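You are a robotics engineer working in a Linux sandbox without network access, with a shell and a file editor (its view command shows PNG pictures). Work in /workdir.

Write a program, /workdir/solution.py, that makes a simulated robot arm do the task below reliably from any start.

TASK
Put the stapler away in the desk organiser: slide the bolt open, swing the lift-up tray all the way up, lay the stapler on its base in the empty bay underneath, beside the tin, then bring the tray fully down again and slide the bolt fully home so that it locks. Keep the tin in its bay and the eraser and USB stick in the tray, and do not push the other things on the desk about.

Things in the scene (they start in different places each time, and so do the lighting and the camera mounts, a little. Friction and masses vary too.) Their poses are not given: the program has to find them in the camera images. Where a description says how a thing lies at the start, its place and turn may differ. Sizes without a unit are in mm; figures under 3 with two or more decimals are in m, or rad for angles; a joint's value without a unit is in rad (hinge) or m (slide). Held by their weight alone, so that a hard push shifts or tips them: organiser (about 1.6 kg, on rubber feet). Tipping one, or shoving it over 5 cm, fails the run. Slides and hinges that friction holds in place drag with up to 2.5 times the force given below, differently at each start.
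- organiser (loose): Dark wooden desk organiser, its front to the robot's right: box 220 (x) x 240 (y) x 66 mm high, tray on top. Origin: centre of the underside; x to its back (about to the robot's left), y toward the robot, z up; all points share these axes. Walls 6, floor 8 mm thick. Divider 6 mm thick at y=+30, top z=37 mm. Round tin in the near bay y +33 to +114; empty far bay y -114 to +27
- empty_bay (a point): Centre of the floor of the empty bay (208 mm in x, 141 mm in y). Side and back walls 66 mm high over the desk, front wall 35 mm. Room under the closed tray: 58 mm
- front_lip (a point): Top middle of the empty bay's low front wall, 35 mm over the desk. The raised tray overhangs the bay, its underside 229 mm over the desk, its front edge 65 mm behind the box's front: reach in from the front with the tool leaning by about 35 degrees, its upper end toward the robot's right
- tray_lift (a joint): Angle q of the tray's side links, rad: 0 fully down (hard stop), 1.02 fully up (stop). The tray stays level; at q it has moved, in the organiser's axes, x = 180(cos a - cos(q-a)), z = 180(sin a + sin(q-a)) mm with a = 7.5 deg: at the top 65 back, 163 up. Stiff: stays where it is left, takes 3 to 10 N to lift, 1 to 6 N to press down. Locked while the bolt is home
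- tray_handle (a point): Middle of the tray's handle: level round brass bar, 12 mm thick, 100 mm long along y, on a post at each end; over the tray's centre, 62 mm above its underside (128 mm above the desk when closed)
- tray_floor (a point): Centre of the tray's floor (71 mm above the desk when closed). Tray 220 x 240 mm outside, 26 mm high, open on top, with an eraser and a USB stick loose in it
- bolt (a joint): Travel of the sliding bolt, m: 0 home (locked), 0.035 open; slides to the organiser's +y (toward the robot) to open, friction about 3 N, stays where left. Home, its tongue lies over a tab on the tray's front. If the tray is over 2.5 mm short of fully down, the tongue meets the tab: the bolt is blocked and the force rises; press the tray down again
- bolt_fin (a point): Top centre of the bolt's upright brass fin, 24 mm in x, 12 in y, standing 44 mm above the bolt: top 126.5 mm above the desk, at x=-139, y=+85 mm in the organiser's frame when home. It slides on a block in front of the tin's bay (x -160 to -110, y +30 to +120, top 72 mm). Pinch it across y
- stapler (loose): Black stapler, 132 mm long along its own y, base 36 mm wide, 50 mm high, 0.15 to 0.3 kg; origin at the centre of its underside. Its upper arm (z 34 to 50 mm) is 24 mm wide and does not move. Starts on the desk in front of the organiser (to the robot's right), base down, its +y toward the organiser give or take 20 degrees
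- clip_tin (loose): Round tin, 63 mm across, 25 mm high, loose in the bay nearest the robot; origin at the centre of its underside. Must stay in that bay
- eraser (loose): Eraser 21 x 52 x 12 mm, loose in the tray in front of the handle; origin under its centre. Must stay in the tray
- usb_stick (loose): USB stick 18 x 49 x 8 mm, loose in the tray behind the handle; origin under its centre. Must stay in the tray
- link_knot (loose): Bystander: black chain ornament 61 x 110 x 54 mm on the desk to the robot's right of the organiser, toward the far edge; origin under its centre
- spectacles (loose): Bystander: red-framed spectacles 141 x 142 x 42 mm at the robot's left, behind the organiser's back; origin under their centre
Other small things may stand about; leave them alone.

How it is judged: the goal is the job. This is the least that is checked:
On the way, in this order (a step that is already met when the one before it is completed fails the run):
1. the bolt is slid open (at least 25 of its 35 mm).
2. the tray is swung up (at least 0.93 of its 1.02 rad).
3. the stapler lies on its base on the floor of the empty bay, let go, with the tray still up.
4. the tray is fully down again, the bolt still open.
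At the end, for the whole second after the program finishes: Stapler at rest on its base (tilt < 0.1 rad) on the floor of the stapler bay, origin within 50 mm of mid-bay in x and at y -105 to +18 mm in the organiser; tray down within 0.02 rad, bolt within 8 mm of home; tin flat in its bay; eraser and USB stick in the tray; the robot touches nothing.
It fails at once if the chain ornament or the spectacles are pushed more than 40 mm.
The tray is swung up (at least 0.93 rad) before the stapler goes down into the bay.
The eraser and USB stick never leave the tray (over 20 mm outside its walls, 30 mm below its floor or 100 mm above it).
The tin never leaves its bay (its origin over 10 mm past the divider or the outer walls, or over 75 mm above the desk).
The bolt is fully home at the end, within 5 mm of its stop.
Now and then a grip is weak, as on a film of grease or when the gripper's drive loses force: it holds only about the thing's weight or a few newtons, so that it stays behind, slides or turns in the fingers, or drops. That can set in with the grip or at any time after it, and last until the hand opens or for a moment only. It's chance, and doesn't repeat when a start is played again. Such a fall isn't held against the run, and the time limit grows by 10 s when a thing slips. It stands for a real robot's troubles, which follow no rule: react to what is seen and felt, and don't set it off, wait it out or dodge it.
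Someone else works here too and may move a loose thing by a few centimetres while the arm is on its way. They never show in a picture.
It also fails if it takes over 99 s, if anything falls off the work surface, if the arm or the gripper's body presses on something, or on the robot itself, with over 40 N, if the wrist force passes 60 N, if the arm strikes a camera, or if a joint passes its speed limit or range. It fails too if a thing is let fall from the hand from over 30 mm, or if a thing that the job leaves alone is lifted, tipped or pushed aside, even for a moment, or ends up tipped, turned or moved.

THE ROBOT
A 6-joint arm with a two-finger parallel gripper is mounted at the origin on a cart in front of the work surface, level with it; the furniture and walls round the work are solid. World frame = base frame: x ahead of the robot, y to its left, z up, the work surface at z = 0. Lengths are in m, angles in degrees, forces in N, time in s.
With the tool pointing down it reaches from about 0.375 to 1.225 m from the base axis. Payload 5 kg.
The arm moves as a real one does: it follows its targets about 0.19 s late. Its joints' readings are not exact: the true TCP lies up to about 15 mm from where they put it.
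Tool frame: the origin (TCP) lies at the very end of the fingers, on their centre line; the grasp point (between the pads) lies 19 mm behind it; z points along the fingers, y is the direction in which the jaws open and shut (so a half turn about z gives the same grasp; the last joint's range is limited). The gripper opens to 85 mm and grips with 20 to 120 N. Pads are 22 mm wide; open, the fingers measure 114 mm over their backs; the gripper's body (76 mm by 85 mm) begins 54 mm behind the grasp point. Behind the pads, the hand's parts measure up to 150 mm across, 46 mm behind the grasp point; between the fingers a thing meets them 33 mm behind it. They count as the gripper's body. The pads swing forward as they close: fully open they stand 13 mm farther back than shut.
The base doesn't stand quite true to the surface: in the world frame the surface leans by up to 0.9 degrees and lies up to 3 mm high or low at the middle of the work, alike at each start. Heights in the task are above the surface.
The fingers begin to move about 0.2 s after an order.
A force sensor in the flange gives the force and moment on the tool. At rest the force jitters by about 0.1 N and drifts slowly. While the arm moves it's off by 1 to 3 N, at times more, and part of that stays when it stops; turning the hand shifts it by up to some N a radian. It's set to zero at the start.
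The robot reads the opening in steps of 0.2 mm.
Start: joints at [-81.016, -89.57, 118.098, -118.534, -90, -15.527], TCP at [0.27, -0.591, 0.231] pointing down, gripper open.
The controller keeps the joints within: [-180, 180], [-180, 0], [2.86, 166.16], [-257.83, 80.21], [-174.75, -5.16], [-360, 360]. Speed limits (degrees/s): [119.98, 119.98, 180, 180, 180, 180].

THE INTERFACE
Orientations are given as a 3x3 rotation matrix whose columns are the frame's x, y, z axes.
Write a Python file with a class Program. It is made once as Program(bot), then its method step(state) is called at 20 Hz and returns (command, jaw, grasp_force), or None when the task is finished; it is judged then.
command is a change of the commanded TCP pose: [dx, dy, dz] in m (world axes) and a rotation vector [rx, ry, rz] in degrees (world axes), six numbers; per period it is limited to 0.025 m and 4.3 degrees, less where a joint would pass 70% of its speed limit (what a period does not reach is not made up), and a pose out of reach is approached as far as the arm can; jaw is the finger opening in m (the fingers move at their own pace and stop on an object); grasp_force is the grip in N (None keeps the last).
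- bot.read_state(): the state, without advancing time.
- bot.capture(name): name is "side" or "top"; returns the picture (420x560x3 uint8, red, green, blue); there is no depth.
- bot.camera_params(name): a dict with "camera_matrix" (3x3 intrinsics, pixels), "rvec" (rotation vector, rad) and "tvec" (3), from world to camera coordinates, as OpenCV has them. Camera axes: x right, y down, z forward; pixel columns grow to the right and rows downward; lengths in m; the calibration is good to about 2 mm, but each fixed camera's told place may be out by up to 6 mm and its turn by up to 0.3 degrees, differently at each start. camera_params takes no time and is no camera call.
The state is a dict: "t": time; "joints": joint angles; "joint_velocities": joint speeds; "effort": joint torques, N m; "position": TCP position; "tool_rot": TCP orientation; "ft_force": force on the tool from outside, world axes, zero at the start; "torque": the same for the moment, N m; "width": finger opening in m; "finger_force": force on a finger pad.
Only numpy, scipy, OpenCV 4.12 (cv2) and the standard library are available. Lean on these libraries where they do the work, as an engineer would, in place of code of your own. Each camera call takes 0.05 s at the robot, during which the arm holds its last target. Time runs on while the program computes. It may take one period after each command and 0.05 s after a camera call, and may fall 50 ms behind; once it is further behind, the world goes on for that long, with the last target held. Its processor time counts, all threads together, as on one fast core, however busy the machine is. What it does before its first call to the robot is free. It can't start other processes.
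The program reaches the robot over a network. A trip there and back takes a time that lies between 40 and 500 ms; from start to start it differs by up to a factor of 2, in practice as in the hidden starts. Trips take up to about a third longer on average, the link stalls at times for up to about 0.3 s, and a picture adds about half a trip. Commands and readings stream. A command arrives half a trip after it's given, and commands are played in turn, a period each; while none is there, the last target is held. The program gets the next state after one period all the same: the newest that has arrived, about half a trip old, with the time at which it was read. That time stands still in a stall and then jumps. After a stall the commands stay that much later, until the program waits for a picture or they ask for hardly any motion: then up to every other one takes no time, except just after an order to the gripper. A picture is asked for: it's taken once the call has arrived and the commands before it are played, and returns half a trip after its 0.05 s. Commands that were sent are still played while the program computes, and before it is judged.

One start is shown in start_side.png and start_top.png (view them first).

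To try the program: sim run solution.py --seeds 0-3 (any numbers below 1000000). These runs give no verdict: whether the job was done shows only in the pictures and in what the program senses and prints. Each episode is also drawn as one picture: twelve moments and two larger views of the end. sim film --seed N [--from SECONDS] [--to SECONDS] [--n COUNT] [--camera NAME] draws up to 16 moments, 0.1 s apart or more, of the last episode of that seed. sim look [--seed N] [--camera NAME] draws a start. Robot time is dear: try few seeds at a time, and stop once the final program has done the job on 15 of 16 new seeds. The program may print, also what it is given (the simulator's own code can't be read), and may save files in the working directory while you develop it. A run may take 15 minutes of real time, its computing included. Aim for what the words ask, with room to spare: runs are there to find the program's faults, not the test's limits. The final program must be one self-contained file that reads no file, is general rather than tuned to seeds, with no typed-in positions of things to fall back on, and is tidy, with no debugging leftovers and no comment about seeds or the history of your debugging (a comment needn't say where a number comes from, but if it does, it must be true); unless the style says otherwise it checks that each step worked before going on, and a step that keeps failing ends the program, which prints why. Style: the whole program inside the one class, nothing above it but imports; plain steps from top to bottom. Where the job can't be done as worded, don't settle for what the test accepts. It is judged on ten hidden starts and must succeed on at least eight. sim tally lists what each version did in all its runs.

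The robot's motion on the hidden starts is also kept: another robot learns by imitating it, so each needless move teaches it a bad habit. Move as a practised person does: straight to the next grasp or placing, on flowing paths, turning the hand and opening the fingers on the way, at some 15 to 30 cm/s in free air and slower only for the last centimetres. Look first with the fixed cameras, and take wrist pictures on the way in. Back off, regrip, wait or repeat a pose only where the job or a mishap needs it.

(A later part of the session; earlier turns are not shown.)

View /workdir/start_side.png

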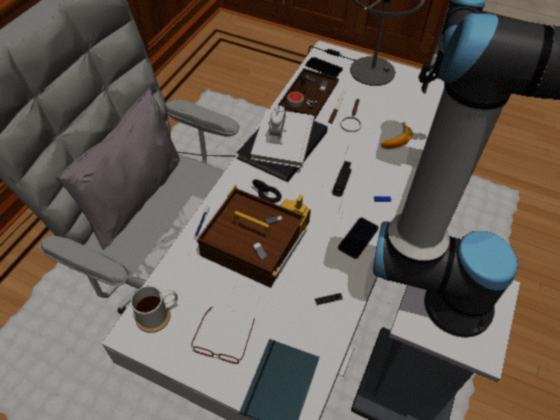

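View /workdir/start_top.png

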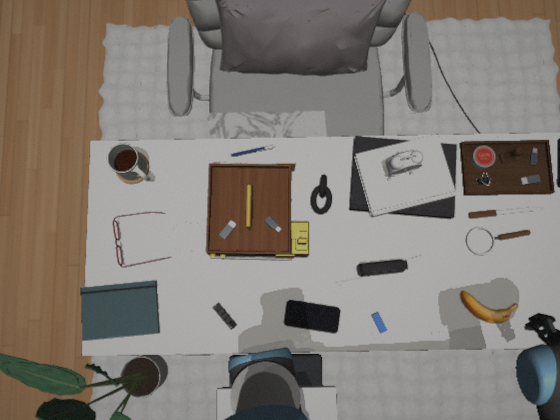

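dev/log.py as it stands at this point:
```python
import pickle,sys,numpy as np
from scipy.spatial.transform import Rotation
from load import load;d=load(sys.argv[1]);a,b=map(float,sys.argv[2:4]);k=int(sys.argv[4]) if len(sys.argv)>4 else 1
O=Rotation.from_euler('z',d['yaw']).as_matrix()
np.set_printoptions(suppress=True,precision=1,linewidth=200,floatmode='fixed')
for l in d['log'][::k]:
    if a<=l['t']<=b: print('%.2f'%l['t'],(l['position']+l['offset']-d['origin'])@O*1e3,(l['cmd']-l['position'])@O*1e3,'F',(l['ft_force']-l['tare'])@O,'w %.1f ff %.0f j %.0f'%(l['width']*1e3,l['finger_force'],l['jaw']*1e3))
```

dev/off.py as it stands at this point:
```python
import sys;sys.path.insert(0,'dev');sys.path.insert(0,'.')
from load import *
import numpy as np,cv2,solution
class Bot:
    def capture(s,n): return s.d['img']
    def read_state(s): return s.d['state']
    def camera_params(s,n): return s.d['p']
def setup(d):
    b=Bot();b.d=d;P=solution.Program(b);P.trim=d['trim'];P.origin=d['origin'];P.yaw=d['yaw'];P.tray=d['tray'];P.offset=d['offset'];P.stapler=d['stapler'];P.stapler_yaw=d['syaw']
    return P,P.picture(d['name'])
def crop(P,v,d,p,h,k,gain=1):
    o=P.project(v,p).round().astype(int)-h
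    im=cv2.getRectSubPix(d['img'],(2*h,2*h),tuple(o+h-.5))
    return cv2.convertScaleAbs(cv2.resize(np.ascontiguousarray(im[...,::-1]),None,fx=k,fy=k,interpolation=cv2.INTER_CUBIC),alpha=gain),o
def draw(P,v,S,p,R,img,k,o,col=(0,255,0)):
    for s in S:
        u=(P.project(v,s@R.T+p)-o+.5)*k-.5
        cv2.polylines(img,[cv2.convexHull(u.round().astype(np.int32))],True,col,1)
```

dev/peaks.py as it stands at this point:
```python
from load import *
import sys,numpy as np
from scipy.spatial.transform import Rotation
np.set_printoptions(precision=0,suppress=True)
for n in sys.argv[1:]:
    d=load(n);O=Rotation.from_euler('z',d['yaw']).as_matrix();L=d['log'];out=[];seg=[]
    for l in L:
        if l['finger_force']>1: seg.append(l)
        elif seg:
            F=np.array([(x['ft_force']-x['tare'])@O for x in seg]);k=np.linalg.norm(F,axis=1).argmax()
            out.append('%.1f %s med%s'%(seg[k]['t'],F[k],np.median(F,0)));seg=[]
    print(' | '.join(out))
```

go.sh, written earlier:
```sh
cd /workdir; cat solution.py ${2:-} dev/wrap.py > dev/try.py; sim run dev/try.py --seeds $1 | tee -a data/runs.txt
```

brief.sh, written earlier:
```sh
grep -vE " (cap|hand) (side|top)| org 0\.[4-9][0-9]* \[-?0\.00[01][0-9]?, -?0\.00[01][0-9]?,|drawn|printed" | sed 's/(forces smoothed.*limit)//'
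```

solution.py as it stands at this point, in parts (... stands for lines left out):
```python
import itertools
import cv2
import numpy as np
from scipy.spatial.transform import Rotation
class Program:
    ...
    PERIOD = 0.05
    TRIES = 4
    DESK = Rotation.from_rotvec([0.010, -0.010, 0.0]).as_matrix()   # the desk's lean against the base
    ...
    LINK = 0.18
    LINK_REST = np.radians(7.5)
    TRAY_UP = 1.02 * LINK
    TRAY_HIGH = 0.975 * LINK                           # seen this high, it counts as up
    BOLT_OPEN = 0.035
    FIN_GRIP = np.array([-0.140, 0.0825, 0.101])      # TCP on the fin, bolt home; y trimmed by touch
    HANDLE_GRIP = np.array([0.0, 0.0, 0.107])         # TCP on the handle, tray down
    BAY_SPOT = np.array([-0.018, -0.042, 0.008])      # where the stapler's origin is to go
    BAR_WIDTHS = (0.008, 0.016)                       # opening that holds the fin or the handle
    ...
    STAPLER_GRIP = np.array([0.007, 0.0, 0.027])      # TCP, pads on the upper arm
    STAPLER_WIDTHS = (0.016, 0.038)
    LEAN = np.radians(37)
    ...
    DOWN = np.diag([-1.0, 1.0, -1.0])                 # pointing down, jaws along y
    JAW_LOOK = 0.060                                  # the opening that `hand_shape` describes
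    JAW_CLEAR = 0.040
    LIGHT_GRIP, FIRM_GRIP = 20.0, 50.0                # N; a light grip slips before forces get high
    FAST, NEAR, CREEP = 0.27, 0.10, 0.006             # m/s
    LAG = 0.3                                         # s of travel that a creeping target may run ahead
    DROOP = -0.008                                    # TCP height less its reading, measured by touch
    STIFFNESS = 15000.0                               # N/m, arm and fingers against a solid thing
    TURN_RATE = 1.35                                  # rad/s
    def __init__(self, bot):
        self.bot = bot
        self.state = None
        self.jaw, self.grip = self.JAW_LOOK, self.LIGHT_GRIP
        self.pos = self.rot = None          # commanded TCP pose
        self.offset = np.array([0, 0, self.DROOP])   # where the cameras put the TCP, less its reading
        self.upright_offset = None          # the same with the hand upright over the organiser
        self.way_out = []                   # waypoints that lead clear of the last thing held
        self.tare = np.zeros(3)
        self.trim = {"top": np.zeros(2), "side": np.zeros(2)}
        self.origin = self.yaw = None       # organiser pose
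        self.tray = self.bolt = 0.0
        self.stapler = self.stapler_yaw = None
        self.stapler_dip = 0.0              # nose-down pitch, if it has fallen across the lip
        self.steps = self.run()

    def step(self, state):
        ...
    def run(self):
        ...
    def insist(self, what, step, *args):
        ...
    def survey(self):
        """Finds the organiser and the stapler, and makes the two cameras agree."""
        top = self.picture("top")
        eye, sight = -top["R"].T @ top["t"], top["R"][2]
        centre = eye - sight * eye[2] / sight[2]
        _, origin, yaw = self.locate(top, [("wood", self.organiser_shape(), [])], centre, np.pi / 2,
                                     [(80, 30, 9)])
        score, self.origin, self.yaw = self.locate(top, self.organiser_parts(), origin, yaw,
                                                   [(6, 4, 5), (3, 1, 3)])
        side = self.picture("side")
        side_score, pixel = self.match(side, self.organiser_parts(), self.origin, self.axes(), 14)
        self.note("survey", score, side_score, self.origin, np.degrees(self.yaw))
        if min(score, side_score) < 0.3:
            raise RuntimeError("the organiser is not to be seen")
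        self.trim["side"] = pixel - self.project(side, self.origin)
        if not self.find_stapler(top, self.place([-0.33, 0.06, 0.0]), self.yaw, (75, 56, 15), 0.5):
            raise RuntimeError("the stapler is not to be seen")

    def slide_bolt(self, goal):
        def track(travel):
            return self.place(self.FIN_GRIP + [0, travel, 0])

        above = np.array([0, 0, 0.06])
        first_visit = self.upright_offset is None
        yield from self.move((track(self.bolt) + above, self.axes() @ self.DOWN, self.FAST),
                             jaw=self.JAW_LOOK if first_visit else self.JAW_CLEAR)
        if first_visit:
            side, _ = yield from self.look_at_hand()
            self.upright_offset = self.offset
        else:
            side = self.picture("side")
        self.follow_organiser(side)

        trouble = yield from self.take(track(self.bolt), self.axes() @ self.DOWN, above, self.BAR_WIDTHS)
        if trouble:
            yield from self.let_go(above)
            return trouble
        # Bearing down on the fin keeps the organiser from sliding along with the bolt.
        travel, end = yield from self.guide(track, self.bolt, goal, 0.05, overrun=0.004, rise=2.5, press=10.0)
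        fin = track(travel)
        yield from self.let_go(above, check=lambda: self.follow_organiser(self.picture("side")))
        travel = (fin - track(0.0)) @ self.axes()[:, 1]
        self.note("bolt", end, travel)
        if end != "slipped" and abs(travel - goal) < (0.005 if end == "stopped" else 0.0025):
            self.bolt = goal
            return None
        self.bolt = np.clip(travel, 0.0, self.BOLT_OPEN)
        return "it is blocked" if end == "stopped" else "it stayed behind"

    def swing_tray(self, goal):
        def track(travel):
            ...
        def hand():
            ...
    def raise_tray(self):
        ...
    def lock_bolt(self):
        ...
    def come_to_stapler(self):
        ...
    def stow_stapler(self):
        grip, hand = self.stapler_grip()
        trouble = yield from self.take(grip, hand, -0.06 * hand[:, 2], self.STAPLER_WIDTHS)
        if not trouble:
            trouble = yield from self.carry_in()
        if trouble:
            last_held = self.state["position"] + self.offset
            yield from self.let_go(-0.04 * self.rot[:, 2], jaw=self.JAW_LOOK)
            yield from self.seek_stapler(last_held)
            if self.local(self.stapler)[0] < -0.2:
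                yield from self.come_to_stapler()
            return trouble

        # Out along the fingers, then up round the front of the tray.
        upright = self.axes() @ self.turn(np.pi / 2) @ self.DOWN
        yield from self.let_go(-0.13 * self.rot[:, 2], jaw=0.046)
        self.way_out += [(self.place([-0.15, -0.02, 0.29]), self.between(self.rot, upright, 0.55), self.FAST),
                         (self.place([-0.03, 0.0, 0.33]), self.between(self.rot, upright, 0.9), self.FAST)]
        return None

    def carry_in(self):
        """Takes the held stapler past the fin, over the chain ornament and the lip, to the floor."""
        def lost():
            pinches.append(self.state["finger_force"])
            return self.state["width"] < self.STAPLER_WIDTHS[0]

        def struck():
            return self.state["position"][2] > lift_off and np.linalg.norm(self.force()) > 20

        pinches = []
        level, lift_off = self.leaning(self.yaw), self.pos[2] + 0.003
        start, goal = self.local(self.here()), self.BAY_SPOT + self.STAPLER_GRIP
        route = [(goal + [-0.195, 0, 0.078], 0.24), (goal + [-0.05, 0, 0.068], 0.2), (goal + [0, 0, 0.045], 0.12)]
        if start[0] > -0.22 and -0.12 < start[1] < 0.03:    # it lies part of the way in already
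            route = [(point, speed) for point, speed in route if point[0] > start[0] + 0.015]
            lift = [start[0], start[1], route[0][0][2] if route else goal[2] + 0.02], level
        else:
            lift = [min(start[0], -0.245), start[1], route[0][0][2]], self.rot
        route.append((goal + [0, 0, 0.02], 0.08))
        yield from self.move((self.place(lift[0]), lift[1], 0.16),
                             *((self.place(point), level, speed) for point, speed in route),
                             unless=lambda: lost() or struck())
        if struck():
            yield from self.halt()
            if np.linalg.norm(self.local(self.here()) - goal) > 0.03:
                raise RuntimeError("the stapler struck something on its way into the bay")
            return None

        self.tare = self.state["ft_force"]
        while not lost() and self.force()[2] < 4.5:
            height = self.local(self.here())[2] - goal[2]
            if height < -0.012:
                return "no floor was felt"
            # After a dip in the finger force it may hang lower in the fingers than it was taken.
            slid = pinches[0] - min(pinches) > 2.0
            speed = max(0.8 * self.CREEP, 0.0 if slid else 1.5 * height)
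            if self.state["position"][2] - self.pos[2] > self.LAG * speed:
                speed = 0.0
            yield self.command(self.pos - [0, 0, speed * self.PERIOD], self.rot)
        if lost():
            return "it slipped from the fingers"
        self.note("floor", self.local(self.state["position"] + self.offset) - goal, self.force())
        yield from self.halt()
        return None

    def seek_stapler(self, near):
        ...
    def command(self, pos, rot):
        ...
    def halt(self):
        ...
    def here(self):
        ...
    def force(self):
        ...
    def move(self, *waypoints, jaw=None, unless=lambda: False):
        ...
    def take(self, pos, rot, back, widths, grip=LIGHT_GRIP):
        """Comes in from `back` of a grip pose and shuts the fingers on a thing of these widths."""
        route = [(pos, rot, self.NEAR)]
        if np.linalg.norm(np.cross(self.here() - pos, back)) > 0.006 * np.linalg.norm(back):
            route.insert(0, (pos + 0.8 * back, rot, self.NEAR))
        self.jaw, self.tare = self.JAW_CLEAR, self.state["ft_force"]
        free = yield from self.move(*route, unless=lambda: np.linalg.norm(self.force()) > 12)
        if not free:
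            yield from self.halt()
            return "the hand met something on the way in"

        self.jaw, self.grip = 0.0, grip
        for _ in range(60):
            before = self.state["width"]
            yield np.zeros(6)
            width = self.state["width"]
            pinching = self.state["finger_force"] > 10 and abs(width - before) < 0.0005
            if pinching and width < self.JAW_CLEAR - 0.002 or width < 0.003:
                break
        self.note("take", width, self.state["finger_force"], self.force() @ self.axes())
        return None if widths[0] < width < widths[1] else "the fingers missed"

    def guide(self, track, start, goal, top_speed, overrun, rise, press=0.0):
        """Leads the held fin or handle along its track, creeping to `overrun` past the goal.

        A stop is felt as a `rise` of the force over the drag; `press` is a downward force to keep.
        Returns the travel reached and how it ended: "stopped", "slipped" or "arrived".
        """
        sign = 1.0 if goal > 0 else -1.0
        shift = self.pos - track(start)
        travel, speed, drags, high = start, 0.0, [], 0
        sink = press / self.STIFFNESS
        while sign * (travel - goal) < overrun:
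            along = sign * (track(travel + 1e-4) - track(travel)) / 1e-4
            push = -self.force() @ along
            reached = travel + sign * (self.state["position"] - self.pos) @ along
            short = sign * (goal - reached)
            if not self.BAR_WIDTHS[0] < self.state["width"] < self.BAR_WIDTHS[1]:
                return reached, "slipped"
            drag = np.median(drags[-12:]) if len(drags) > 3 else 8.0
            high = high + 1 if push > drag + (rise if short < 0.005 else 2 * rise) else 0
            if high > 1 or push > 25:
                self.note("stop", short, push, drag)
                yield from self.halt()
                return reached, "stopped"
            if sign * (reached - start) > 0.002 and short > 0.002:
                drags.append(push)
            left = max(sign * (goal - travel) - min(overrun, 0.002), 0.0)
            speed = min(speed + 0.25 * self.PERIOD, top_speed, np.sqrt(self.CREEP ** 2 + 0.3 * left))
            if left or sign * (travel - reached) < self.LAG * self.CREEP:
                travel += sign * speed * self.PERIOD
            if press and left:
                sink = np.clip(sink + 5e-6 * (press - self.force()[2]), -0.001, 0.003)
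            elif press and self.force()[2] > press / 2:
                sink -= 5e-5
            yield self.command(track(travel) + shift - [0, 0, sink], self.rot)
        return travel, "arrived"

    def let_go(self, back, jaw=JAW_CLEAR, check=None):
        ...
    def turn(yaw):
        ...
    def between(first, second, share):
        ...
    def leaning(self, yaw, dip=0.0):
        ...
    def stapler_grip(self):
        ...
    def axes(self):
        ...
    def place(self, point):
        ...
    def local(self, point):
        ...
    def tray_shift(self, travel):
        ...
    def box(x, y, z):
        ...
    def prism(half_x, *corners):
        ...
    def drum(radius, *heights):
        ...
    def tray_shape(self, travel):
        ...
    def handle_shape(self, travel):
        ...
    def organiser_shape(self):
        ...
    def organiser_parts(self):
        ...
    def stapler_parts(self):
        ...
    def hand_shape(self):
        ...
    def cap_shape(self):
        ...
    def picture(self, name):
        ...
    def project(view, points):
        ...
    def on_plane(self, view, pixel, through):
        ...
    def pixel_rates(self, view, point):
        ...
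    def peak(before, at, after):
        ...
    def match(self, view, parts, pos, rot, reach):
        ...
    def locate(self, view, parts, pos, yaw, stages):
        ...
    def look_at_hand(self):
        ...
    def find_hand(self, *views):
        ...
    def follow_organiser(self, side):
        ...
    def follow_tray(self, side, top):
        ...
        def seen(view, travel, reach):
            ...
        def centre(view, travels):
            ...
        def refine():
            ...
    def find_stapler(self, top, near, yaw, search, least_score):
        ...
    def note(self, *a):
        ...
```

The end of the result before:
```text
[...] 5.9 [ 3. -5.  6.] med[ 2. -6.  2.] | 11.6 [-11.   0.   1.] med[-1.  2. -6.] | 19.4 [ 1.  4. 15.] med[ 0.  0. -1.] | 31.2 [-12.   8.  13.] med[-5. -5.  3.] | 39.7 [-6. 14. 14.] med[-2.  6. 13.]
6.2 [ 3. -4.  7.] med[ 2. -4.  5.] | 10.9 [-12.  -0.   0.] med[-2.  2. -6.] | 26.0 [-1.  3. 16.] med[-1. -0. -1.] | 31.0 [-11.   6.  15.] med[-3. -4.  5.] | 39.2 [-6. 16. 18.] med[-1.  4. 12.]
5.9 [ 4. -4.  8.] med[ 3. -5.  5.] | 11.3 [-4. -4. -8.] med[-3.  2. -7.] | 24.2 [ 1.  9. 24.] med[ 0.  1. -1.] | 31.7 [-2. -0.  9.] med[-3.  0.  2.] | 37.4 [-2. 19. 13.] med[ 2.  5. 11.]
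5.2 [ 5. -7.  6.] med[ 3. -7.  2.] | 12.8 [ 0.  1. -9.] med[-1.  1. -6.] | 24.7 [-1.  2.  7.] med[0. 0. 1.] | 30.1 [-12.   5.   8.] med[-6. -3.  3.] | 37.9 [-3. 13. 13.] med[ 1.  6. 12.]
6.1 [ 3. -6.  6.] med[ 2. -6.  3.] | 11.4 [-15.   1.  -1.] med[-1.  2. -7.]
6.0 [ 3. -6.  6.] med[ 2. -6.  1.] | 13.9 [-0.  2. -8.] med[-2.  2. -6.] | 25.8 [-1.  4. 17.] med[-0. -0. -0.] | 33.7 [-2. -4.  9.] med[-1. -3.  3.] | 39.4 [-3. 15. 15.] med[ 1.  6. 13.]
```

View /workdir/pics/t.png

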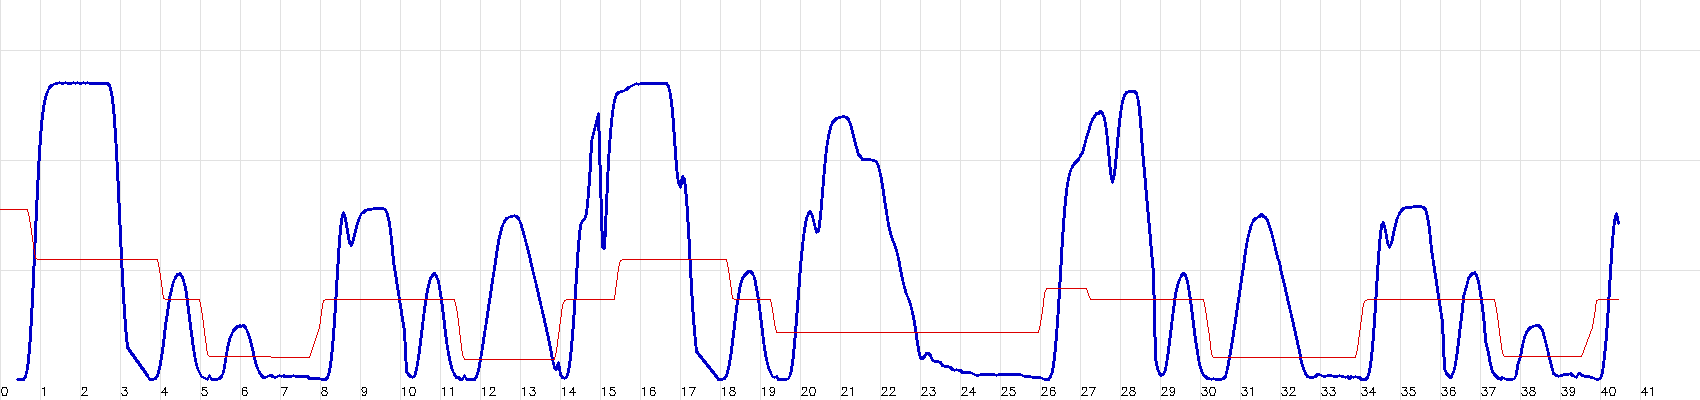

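```bash
cd /workdir; python3 dev/log.py data/r_224634921.pkl 17.6 18.3 1; cat > dev/sv.py <<'E'
from off import *
B=[]
for f in sys.argv[1:]:
    D=load(f);sh=[d for d in D['shots'] if d['tray']>0][:2];after=[d for d in D['shots'] if d['tray']>0][2:3]
    for d in sh:
        P,v=setup(d)
        if d['name']=='top': P.find_stapler(v,P.stapler,P.stapler_yaw,(22,24,7),.1);q,a=P.stapler,P.stapler_yaw
        im,o=crop(P,v,d,q+[0.03,-.03,.02],55,6,1.2);draw(P,v,P.stapler_parts()[0][1],q,P.turn(a),im,6,o);B.append(im)
cv2.imwrite('pics/t.png',np.vstack([np.hstack(B[0::2]),np.hstack(B[1::2])]))
E
python3 dev/sv.py data/r_224634921.pkl data/r_224458541.pkl data/r_224458033.pkl; sim film --seed 16 --from 17.8 --to 18.2 --n 2 --camera side
```

View /workdir/pics/t.png

```text
17.62 [-428.7   -6.4   77.5] [  3.5 -10.0  -9.4] F [-0.0  0.3 -0.5] w 55.4 ff 0 j 40
17.67 [-428.5   -7.2   76.9] [  4.8 -12.0 -12.1] F [ 0.4 -0.6  0.3] w 48.1 ff 0 j 40
17.72 [-428.1   -8.4   75.8] [  6.3 -12.9 -14.5] F [0.4 0.0 0.2] w 40.9 ff 0 j 40
17.77 [-427.5  -10.2   74.1] [  7.9 -12.6 -16.5] F [0.3 0.2 0.8] w 40.0 ff 0 j 40
17.82 [-426.7  -12.4   72.0] [  9.7 -11.1 -18.2] F [-0.4  0.2  0.6] w 40.0 ff 0 j 40
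17.87 [-425.7  -14.8   69.5] [ 11.4  -8.8 -19.5] F [ 0.1 -0.2  0.4] w 40.0 ff 0 j 40
17.92 [-424.3  -17.2   66.5] [ 13.1  -6.3 -20.5] F [-0.6 -0.1  0.5] w 40.0 ff 0 j 40
17.97 [-422.7  -19.2   63.3] [ 14.4  -4.0 -21.3] F [-0.5 -0.5  0.7] w 40.0 ff 0 j 40
18.02 [-420.7  -20.8   59.9] [ 15.5  -2.1 -21.8] F [-1.0  0.4  0.8] w 40.0 ff 0 j 40
18.07 [-418.4  -21.9   56.3] [ 16.1  -0.7 -22.0] F [0.1 0.2 0.9] w 40.0 ff 0 j 40
18.12 [-415.9  -22.6   52.5] [ 16.3   0.2 -21.8] F [-5.3  4.5  8.8] w 40.0 ff 5 j 40
18.17 [-414.3  -23.2   49.5] [0.0 0.0 0.0] F [-29.5  33.6  72.6] w 40.0 ff 32 j 40
picture: /workdir/pics/part_6_16.png
```

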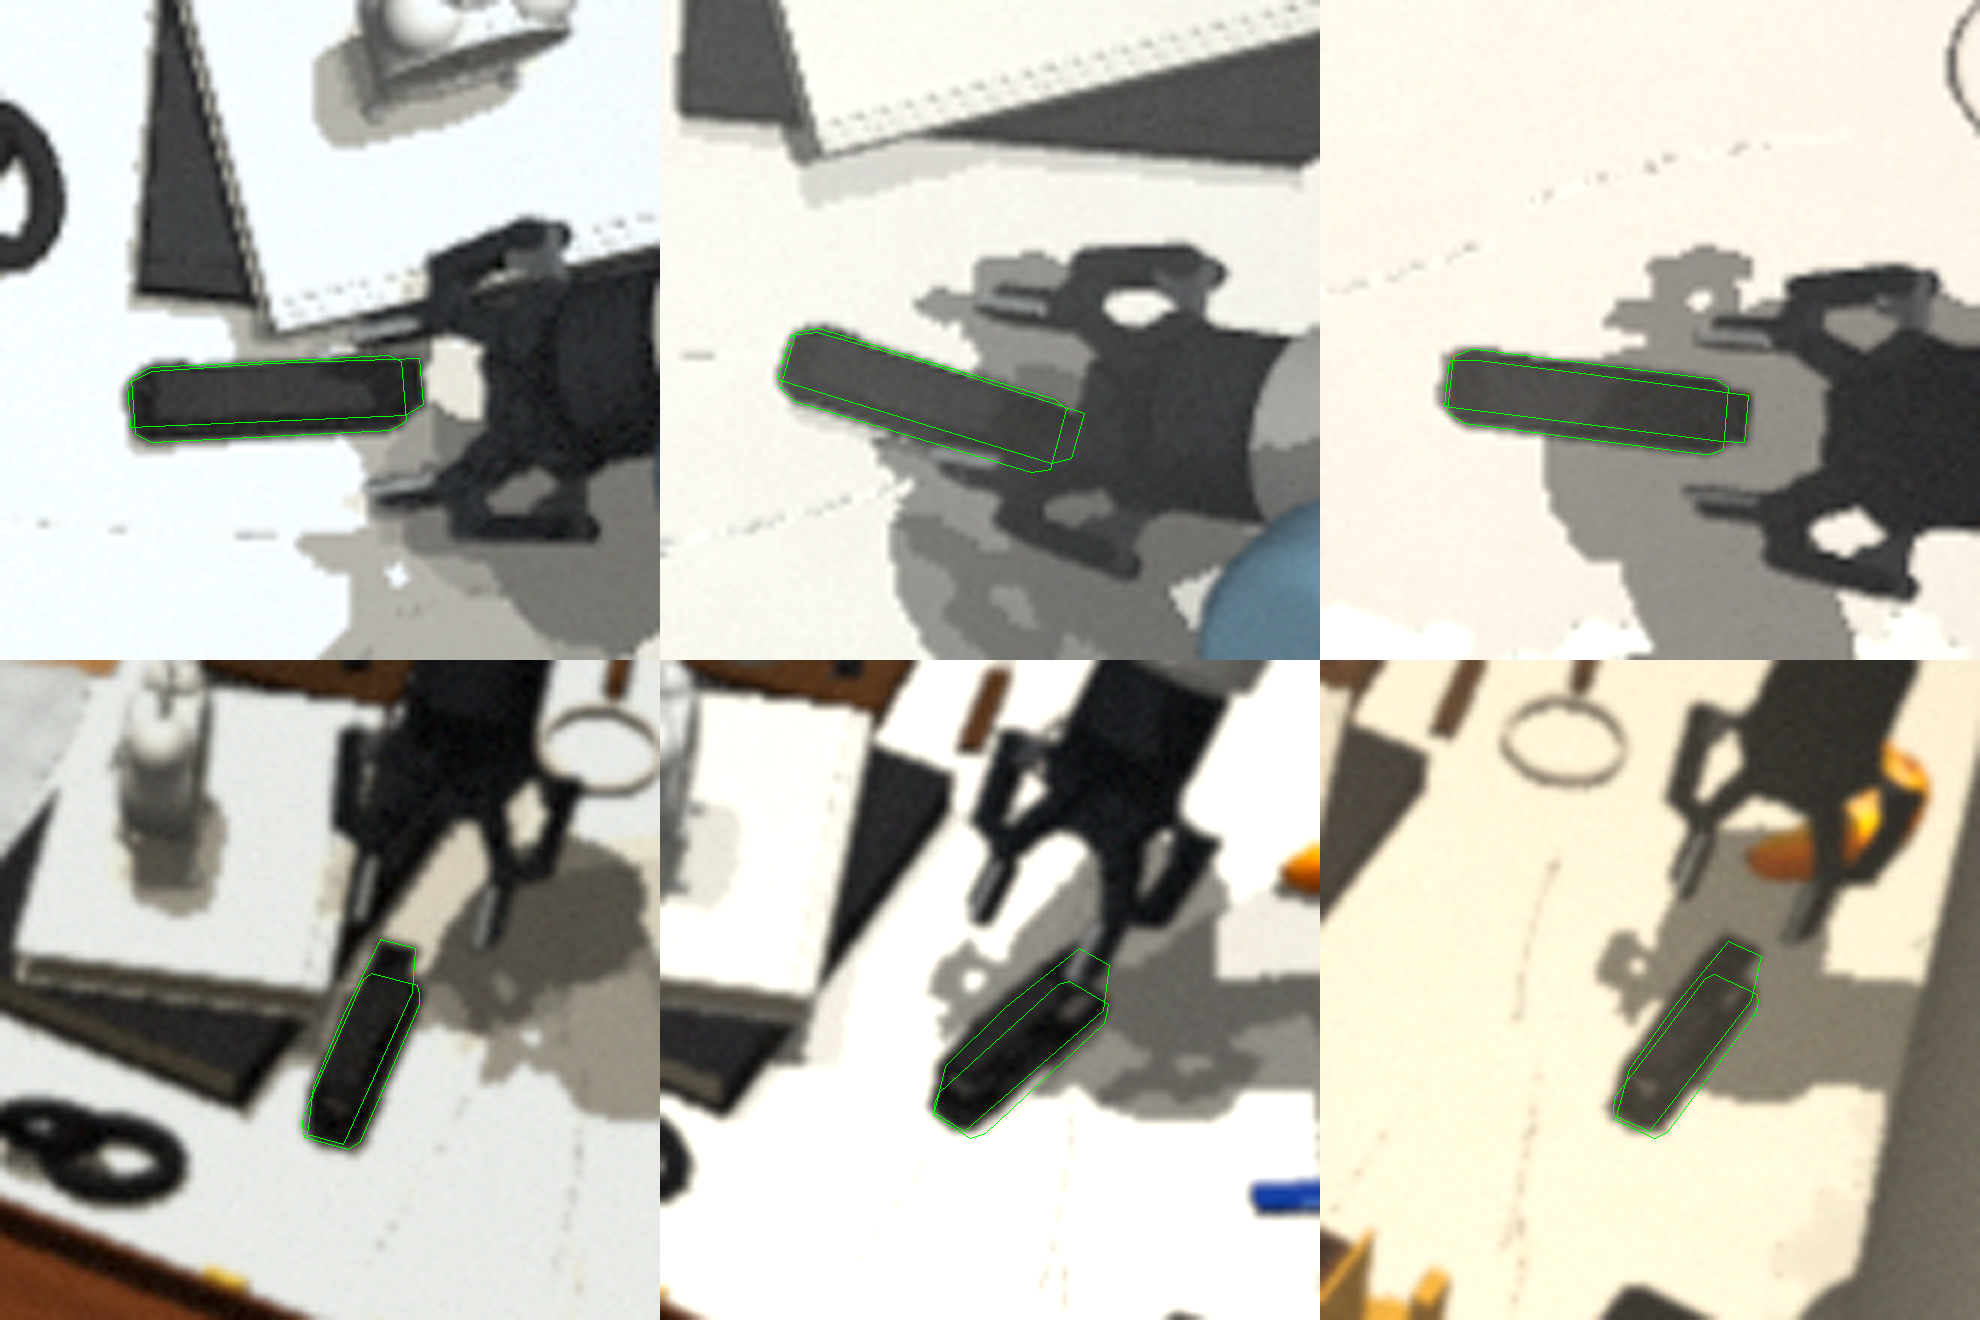

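```bash
cd /workdir; python3 dev/log.py data/r_224630616.pkl 22.5 24.9 4; cat > dev/crowd.py <<'E'
from off import *
import glob
seen={}
for f in sorted(glob.glob('data/r_*')):
    D=load(f)
    if len(D['shots'])>=4: seen[tuple(D['shots'][0]['p']['tvec'].round(4))]=D
np.set_printoptions(precision=2,suppress=True,linewidth=200)
B=[]
for D in seen.values():
    sh=D['shots'];P,t=setup(sh[0]);q,a=sh[2]['stapler'],sh[2]['syaw'];R=P.turn(a)
    im=sh[0]['img'].astype(np.float32).mean(2);s=np.sort(im[140:330:3,150:400:3].ravel());w=np.median(s[-len(s)//4:-len(s)//20]);b=np.median(s[:len(s)//40]);L=(im-b)/(w-b)
    r=[]
    for dy in(-.03,-.02,-.012,.012,.02,.03):
        g=np.array([(x,dy+np.sign(dy)*y,.04) for x in np.arange(-.04,.025,.002) for y in np.arange(.02,.037,.002)])
        u=P.project(t,g@R.T+q).round().astype(int);r.append((L[u[:,1],u[:,0]]<.75).mean())
    print((q[:2]*1e3).round(),round(np.degrees(a)),np.array(r))
    B.append(crop(P,t,sh[0],q,40,3)[0])
B+=[B[0]*0]*(-len(B)%6);cv2.imwrite('pics/t.png',np.vstack([np.hstack(B[i:i+6]) for i in range(0,len(B),6)]))
E
python3 dev/crowd.py
```

View /workdir/pics/t.png

```text
22.57 [-10.8 -39.3  50.5] [-0.0 -0.1 -1.3] F [0.5 0.1 0.9] w 23.5 ff 24 j 0
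22.77 [-10.8 -39.3  49.5] [-0.0 -0.1 -1.3] F [0.4 0.5 0.8] w 23.5 ff 24 j 0
22.98 [-10.8 -39.3  48.6] [-0.0 -0.1 -1.3] F [0.7 0.5 1.4] w 23.5 ff 24 j 0
23.18 [-10.8 -39.3  47.6] [-0.0 -0.1 -1.3] F [0.3 0.4 1.0] w 23.5 ff 24 j 0
23.38 [-10.8 -39.3  46.6] [-0.0 -0.1 -1.2] F [0.8 1.0 0.6] w 23.5 ff 24 j 0
23.58 [-10.8 -39.3  45.6] [-0.1 -0.1 -1.2] F [0.3 0.3 0.6] w 23.5 ff 24 j 0
23.77 [-10.9 -39.3  44.7] [-0.0 -0.1 -1.3] F [0.3 0.5 0.4] w 23.5 ff 24 j 0
23.98 [-10.8 -39.3  43.8] [-0.0 -0.1 -1.3] F [0.5 0.4 0.6] w 23.5 ff 24 j 0
24.18 [-10.8 -39.3  42.8] [-0.1 -0.1 -1.2] F [0.2 0.5 0.6] w 23.5 ff 24 j 0
24.38 [-10.8 -39.3  41.9] [-0.0 -0.1 -1.3] F [0.8 1.0 0.9] w 23.5 ff 24 j 0
24.57 [-10.9 -39.5  41.0] [0.0 0.0 0.0] F [-0.4  1.9  5.9] w 23.5 ff 25 j 0
24.78 [-10.9 -39.6  40.6] [0.0 0.1 0.4] F [0.3 0.7 4.6] w 23.5 ff 25 j 46
[ 524. -184.] 115 [0. 0. 0. 0. 0. 0.]
[ 491. -210.] 94 [0. 0. 0. 0. 0. 0.]
[ 515. -264.] 81 [0. 0. 0. 0. 0. 0.]
[ 520. -319.] 97 [0. 0. 0. 0. 0. 0.]
[ 517. -173.] 80 [0. 0. 0. 0. 0. 0.]
[ 485. -295.] 57 [0. 0. 0. 0. 0. 0.]
[ 440. -207.] 93 [0. 0. 0. 0. 0. 0.]
[ 387. -317.] 68 [0. 0. 0. 0. 0. 0.]
[ 421. -294.] 99 [0. 0. 0. 0. 0. 0.]
[ 421. -335.] 106 [0. 0. 0. 0. 0. 0.]
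[ 416. -239.] 78 [0.   0.   0.   0.46 0.03 0.  ]
[ 420. -337.] 77 [0. 0. 0. 0. 0. 0.]
[ 383. -348.] 81 [0.   0.   0.   0.91 0.99 1.  ]
[ 513. -289.] 71 [0. 0. 0. 0. 0. 0.]
[ 436. -202.] 70 [0. 0. 0. 0. 0. 0.]
[ 425. -327.] 86 [0. 0. 0. 0. 0. 0.]
[ 553. -273.] 93 [0.4  0.62 0.64 0.   0.   0.  ]
[ 510. -333.] 80 [0. 0. 0. 0. 0. 0.]
```

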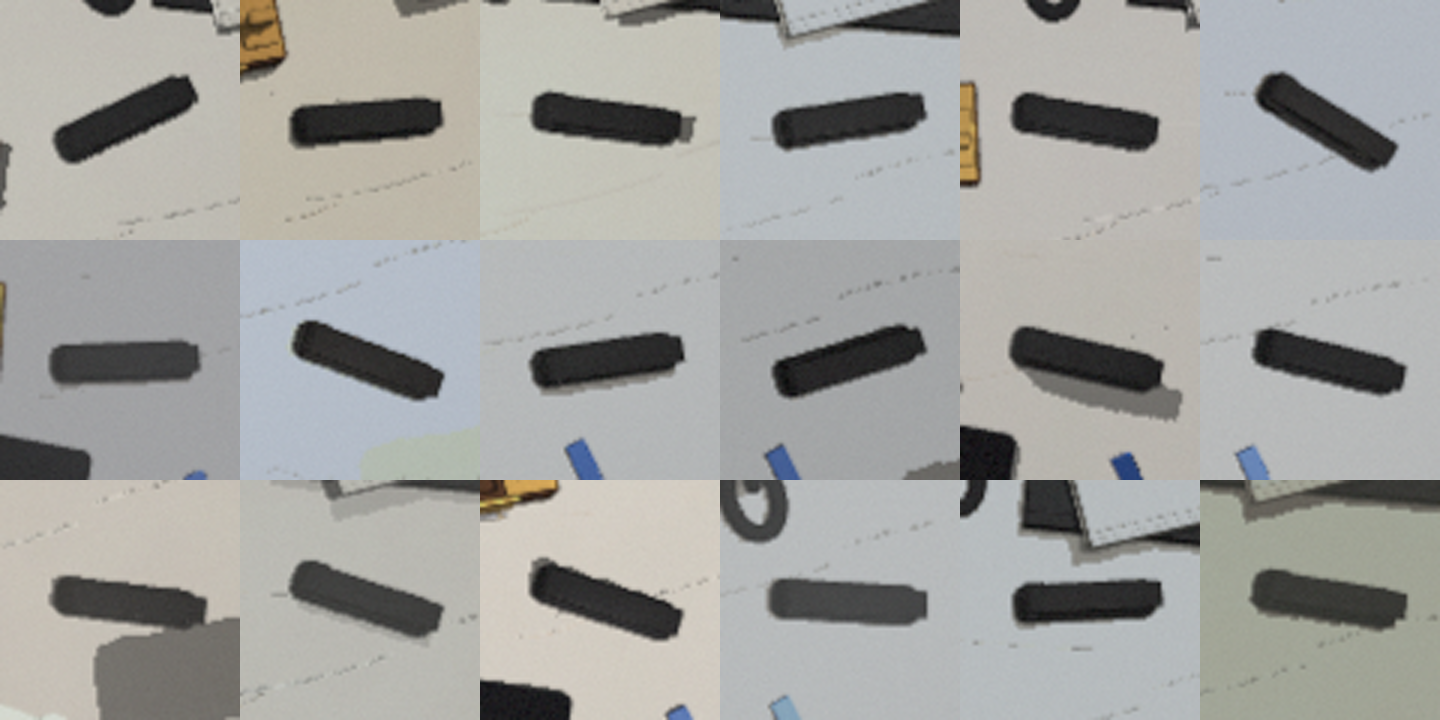

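```bash
cd /workdir; python3 - <<'E'
s=open('solution.py').read()
def sub(a,b,new):
    global s
    i=s.index(a);j=s.index(b,i);s=s[:i]+new+s[j:]
def rep(a,b):
    global s
    assert a in s,a
    s=s.replace(a,b)
rep("        self.steps = self.run()","        self.first_top = None\n        self.steps = self.run()")
rep('''            raise RuntimeError("the stapler is not to be seen")
''','''            raise RuntimeError("the stapler is not to be seen")
        _, patches = cv2.connectedComponents((top["dark"] > 0).astype(np.uint8))
        col, row = self.project(top, self.stapler + [0, 0, 0.02]).round().astype(int)
        top["clutter"] = (patches > 0) & (patches != patches[row, col])
        self.first_top = top
''')
rep('''        trouble = yield from self.take(grip, hand, -0.06 * hand[:, 2], self.STAPLER_WIDTHS)
        if not trouble:
            trouble = yield from self.carry_in()
''','''        crowded = self.crowded_side()
        trouble = yield from self.take(grip, hand, -0.06 * hand[:, 2], self.STAPLER_WIDTHS, wary=crowded)
        if not trouble:
            trouble = yield from self.carry_in()
        elif crowded and self.local(self.stapler)[0] < -0.2:
            yield from self.draw_clear(-crowded)
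''')
rep("    def carry_in",'''    def draw_clear(self, side):
        """Takes a stapler that lies close against something by its nose and draws it aside."""
        grip, hand = self.stapler_grip()
        along, across, _ = self.turn(self.stapler_yaw).T
        nose, back = grip + 0.042 * along, -0.06 * hand[:, 2]
        yield from self.let_go(0.4 * back)
        yield from self.move((nose + back, hand, self.NEAR))
        if not (yield from self.take(nose, hand, back, self.STAPLER_WIDTHS, wary=True)):
            yield from self.move((nose + 0.03 * side * across + [0, 0, 0.002], hand, 0.05))

    def carry_in''')
sub("    def take(","        if not free",'''    def take(self, pos, rot, back, widths, grip=LIGHT_GRIP, wary=False):
        """Comes in from `back` of a grip pose and shuts the fingers on a thing of these widths.

        If `wary`, it comes slowly enough to stop at a touch.
        """
        route = [(pos, rot, 1.5 * self.CREEP if wary else self.NEAR)]
        if wary or np.linalg.norm(np.cross(self.here() - pos, back)) > 0.006 * np.linalg.norm(back):
            route.insert(0, (pos + 0.8 * back, rot, self.NEAR))
        self.jaw, self.tare = self.JAW_CLEAR, self.state["ft_force"]
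        free = yield from self.move(*route, unless=lambda: np.linalg.norm(self.force()) > (6 if wary else 12))
''')
rep("    def note",'''    def crowded_side(self):
        """+1 or -1 if the first picture showed a thing where that finger is to go, otherwise 0."""
        shares = []
        for side in (1, -1):
            spots = np.array(list(itertools.product(np.arange(-0.04, 0.025, 0.002),
                                                    side * np.arange(0.020, 0.035, 0.002), [0.04])))
            pixels = self.project(self.first_top, self.stapler + spots @ self.turn(self.stapler_yaw).T)
            cols, rows = pixels.round().astype(int).T
            shares.append(self.first_top["clutter"][rows, cols].mean())
        self.note("crowd", shares)
        return 0 if max(shares) < 0.08 else np.sign(shares[0] - shares[1]) or 1

    def note''')
rep('''        # Bearing down on the fin keeps the organiser from sliding along with the bolt.
        travel, end = yield from self.guide(track, self.bolt, goal, 0.05, overrun=0.004, rise=2.5, press=10.0)
''','''        # Bearing down on the fin keeps the organiser from sliding along with the bolt. The arm
        # bears down by itself as it pushes the bolt home, and eases up as it pulls it open.
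        travel, end = yield from self.guide(track, self.bolt, goal, 0.05, overrun=0.004, rise=2.5,
                                            press=15.0 if goal else 6.0)
''')
rep('''            if press and left:
                sink = np.clip(sink + 5e-6 * (press - self.force()[2]), -0.001, 0.003)
            elif press and self.force()[2] > press / 2:
                sink -= 5e-5
''','''            if press:
                sink = np.clip(sink + 4e-6 * (press - self.force()[2]), -0.001, 0.003)
''')
rep('(0.005 if end == "stopped" else 0.0025)','(0.005 if goal or end == "stopped" else 0.0025)')
rep("LAG = 0.3 ","LAG = 0.33")
rep("0.0 if slid else 1.5 * height)","0.0 if slid else 1.5 * (height + 0.002))")
open('solution.py','w').write(s)
E
(bash dev/go.sh 16-16; bash dev/go.sh 11-11; bash dev/go.sh 18-19) | bash dev/brief.sh | grep -vE " (survey|offset) | org 0\.[4-9]"; python3 dev/peaks.py -4 -3 -2 -1
```

```text
seed 16: ran (52.96 s)
  peaks : {'wrist_N': 19.13, 'joint_speed': 0.35}; upsets: ['stapler was moved 20 mm at 1.8 s']
    data/r_225053330.pkl
    0.26 stapler 0.8752 [-0.3973, -0.0031, -0.0] 6.0
    5.05 take 0.0117 23.6 [-1.4, 5.4, 5.9]
    7.40 stop 0.0007 9.8 5.6
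    7.74 bolt stopped 0.0338
    11.28 take 0.0104 48.6 [0.4036, 0.841, 0.9905]
    17.07 tray seen 102.0 [0.5153, 0.5596] [[0.0743, 0.0143], [0.1874, -0.7798]]
    17.07 stapler 0.8084 [-0.4029, -0.0227, 0.0] 6.0
    17.07 crowd [0.0, 0.7008]
    26.42 take 0.0322 22.2 [0.4, -0.0, 3.8]
    29.06 stapler 0.8668 [-0.4067, 0.008, -0.0] 6.2
    29.06 sought [-0.4067, 0.008, 0.0] 0.0
    30.29 tray seen 102.0 [0.5154, 0.5695] [[-0.0814, 0.007], [0.1357, -0.9806]]
    30.29 stapler 0.8483 [-0.4067, 0.0073, 0.0] 6.3
    Trouble trying to lay the stapler in the bay: the hand met something on the way in.
    30.29 crowd [0.0, 0.0]
    31.84 take 0.0237 24.1 [0.8, 0.0, 4.6]
    37.39 floor [-0.0002, 0.0001, -0.0024] [-0.7, -0.8, 6.6]
    42.25 take 0.011 22.6 [-8.1, 1.6, 3.7]
    45.00 stop 0.0003 7.0 0.7691
    48.95 take 0.0115 24.7 [0.9, 1.6, 2.6]
    50.55 stop -0.0004 13.1 6.6
    50.90 bolt stopped -0.0015
    Done: the stapler is put away and the organiser is locked.
1 run
seed 11: ran (39.47 s, 0.05 s of it while the program computed)
  peaks : {'wrist_N': 22.27, 'joint_speed': 0.35}
    data/r_225266162.pkl
    0.31 stapler 0.8111 [-0.3449, 0.1138, -0.0] -2.0
    5.12 take 0.0117 23.6 [-0.0, 4.3, 5.3]
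    6.77 stop 0.0026 10.7 6.6
    7.15 bolt stopped 0.032
    10.78 take 0.0104 48.7 [-1.9, 0.9, 0.3]
    16.58 tray seen 101.4 [0.4639, 0.5474] [[-0.6195, 0.0085], [0.1816, -0.5488]]
    16.58 stapler 0.8077 [-0.3465, 0.1144, -0.0] -2.1
    16.58 crowd [0.0, 0.0]
    18.18 take 0.0237 24.0 [-0.3, 1.6, 6.5]
    23.48 floor [-0.0002, 0.0001, -0.0004] [-0.9, -0.2, 5.4]
    28.17 take 0.011 22.4 [-7.4, 1.9, 2.9]
    31.22 stop -0.0003 7.0 1.1
    35.24 take 0.0117 23.9 [1.5, -0.6, 2.8]
    36.99 stop -0.0008 15.9 6.8
    37.38 bolt stopped -0.003
    Done: the stapler is put away and the organiser is locked.
1 run
seed 18: ran (38.93 s)
  peaks : {'wrist_N': 24.64, 'joint_speed': 0.35}; upsets: ['stapler was moved 35 mm at 2.2 s']
    data/r_225438917.pkl
    0.29 stapler 0.8976 [-0.2791, 0.064, -0.0] 14.1
    5.34 take 0.0117 23.5 [-0.6, 1.3, 2.0]
    7.19 stop 0.0018 10.8 4.7
    7.56 bolt stopped 0.0327
    11.18 take 0.0104 48.6 [-1.1, 0.1, 0.4]
    16.70 tray seen 100.9 [0.4646, 0.5569] [[-0.0016, 0.1572], [0.0323, -0.1879]]
    16.70 stapler 0.7961 [-0.2612, 0.0381, -0.0] 14.3
    16.70 crowd [0.0, 0.0]
    18.45 take 0.0237 23.6 [-0.4, 1.6, 6.0]
    23.10 floor [-0.0002, 0.0001, -0.0002] [-0.6, -1.7, 5.6]
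    27.72 take 0.011 22.5 [-9.5, 1.3, 3.4]
    30.87 stop -0.0011 7.7 0.6505
    34.88 take 0.0117 24.0 [0.1, 1.2, 2.5]
    36.48 stop -0.0006 12.1 5.0
    36.86 bolt stopped -0.0018
    Done: the stapler is put away and the organiser is locked.
seed 19: ran (40.16 s, 0.05 s of it while the program computed)
  peaks : {'wrist_N': 27.89, 'joint_speed': 0.4}
    data/r_225439217.pkl
    0.32 stapler 0.9078 [-0.3248, 0.027, 0.0] 49.6
    5.23 take 0.0117 23.6 [-0.2, 3.7, 4.2]
    7.73 stop 0.0006 8.8 4.8
    8.12 bolt stopped 0.0342
    11.76 take 0.0104 48.6 [-0.6864, -0.0935, 0.9003]
    17.42 tray seen 101.4 [0.511, 0.5263] [[0.215, 0.1408], [-0.011, 0.2323]]
    17.42 stapler 0.7923 [-0.3283, 0.0284, 0.0] 49.3
    17.42 crowd [0.0, 0.0]
    19.07 take 0.0237 25.1 [-0.4, 0.1, 3.6]
    24.27 floor [-0.0002, 0.0002, -0.0009] [-1.9, -0.1, 5.3]
    28.95 take 0.011 22.7 [-9.6, 1.7, 5.0]
    32.00 stop -0.0003 7.5 1.6
    36.03 take 0.0117 24.3 [-0.2, -0.3, 2.3]
    37.68 stop -0.0004 12.2 4.8
    38.08 bolt stopped -0.001
    Done: the stapler is put away and the organiser is locked.
2 run
7.3 [ 4. -7. 13.] med[ 3. -6. 10.] | 11.2 [-15.   1.  -0.] med[-1.  3. -7.] | 19.0 [-8.  2.  9.] med[-4.  1.  5.] | 26.5 [1. 0. 4.] med[ 0. -1. -0.] | 37.5 [-1.  3. 15.] med[ 1. -0. -0.] | 43.0 [-12.   5.  13.] med[-5. -3.  4.] | 50.5 [-3. 13. 14.] med[-1.  7.  9.]
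6.9 [  4. -11.   8.] med[ 3. -7.  8.] | 12.7 [-0.  4. -9.] med[-2.  3. -7.] | 23.6 [-1.  5. 17.] med[ 0.  0. -0.] | 29.3 [-12.   2.   8.] med[-3. -5.  3.] | 37.0 [-7. 16. 16.] med[-3.  7. 11.]
7.2 [  5. -11.   8.] med[ 4. -5.  9.] | 12.6 [-3.  4. -8.] med[-2.  3. -7.] | 23.2 [-2.  4. 17.] med[-0. -0. -1.] | 28.3 [-12.   6.  13.] med[-6. -5.  3.] | 36.6 [-6. 18. 19.] med[-2.  5. 10.]
7.8 [  5. -12.   8.] med[ 4. -5. 10.] | 12.6 [-6.  2. -7.] med[-1.  3. -6.] | 24.4 [-1.  5. 17.] med[-0.  0. -1.] | 29.7 [-13.   5.  14.] med[-6. -6.  4.] | 37.8 [-8. 21. 22.] med[-3.  5.  9.]
```

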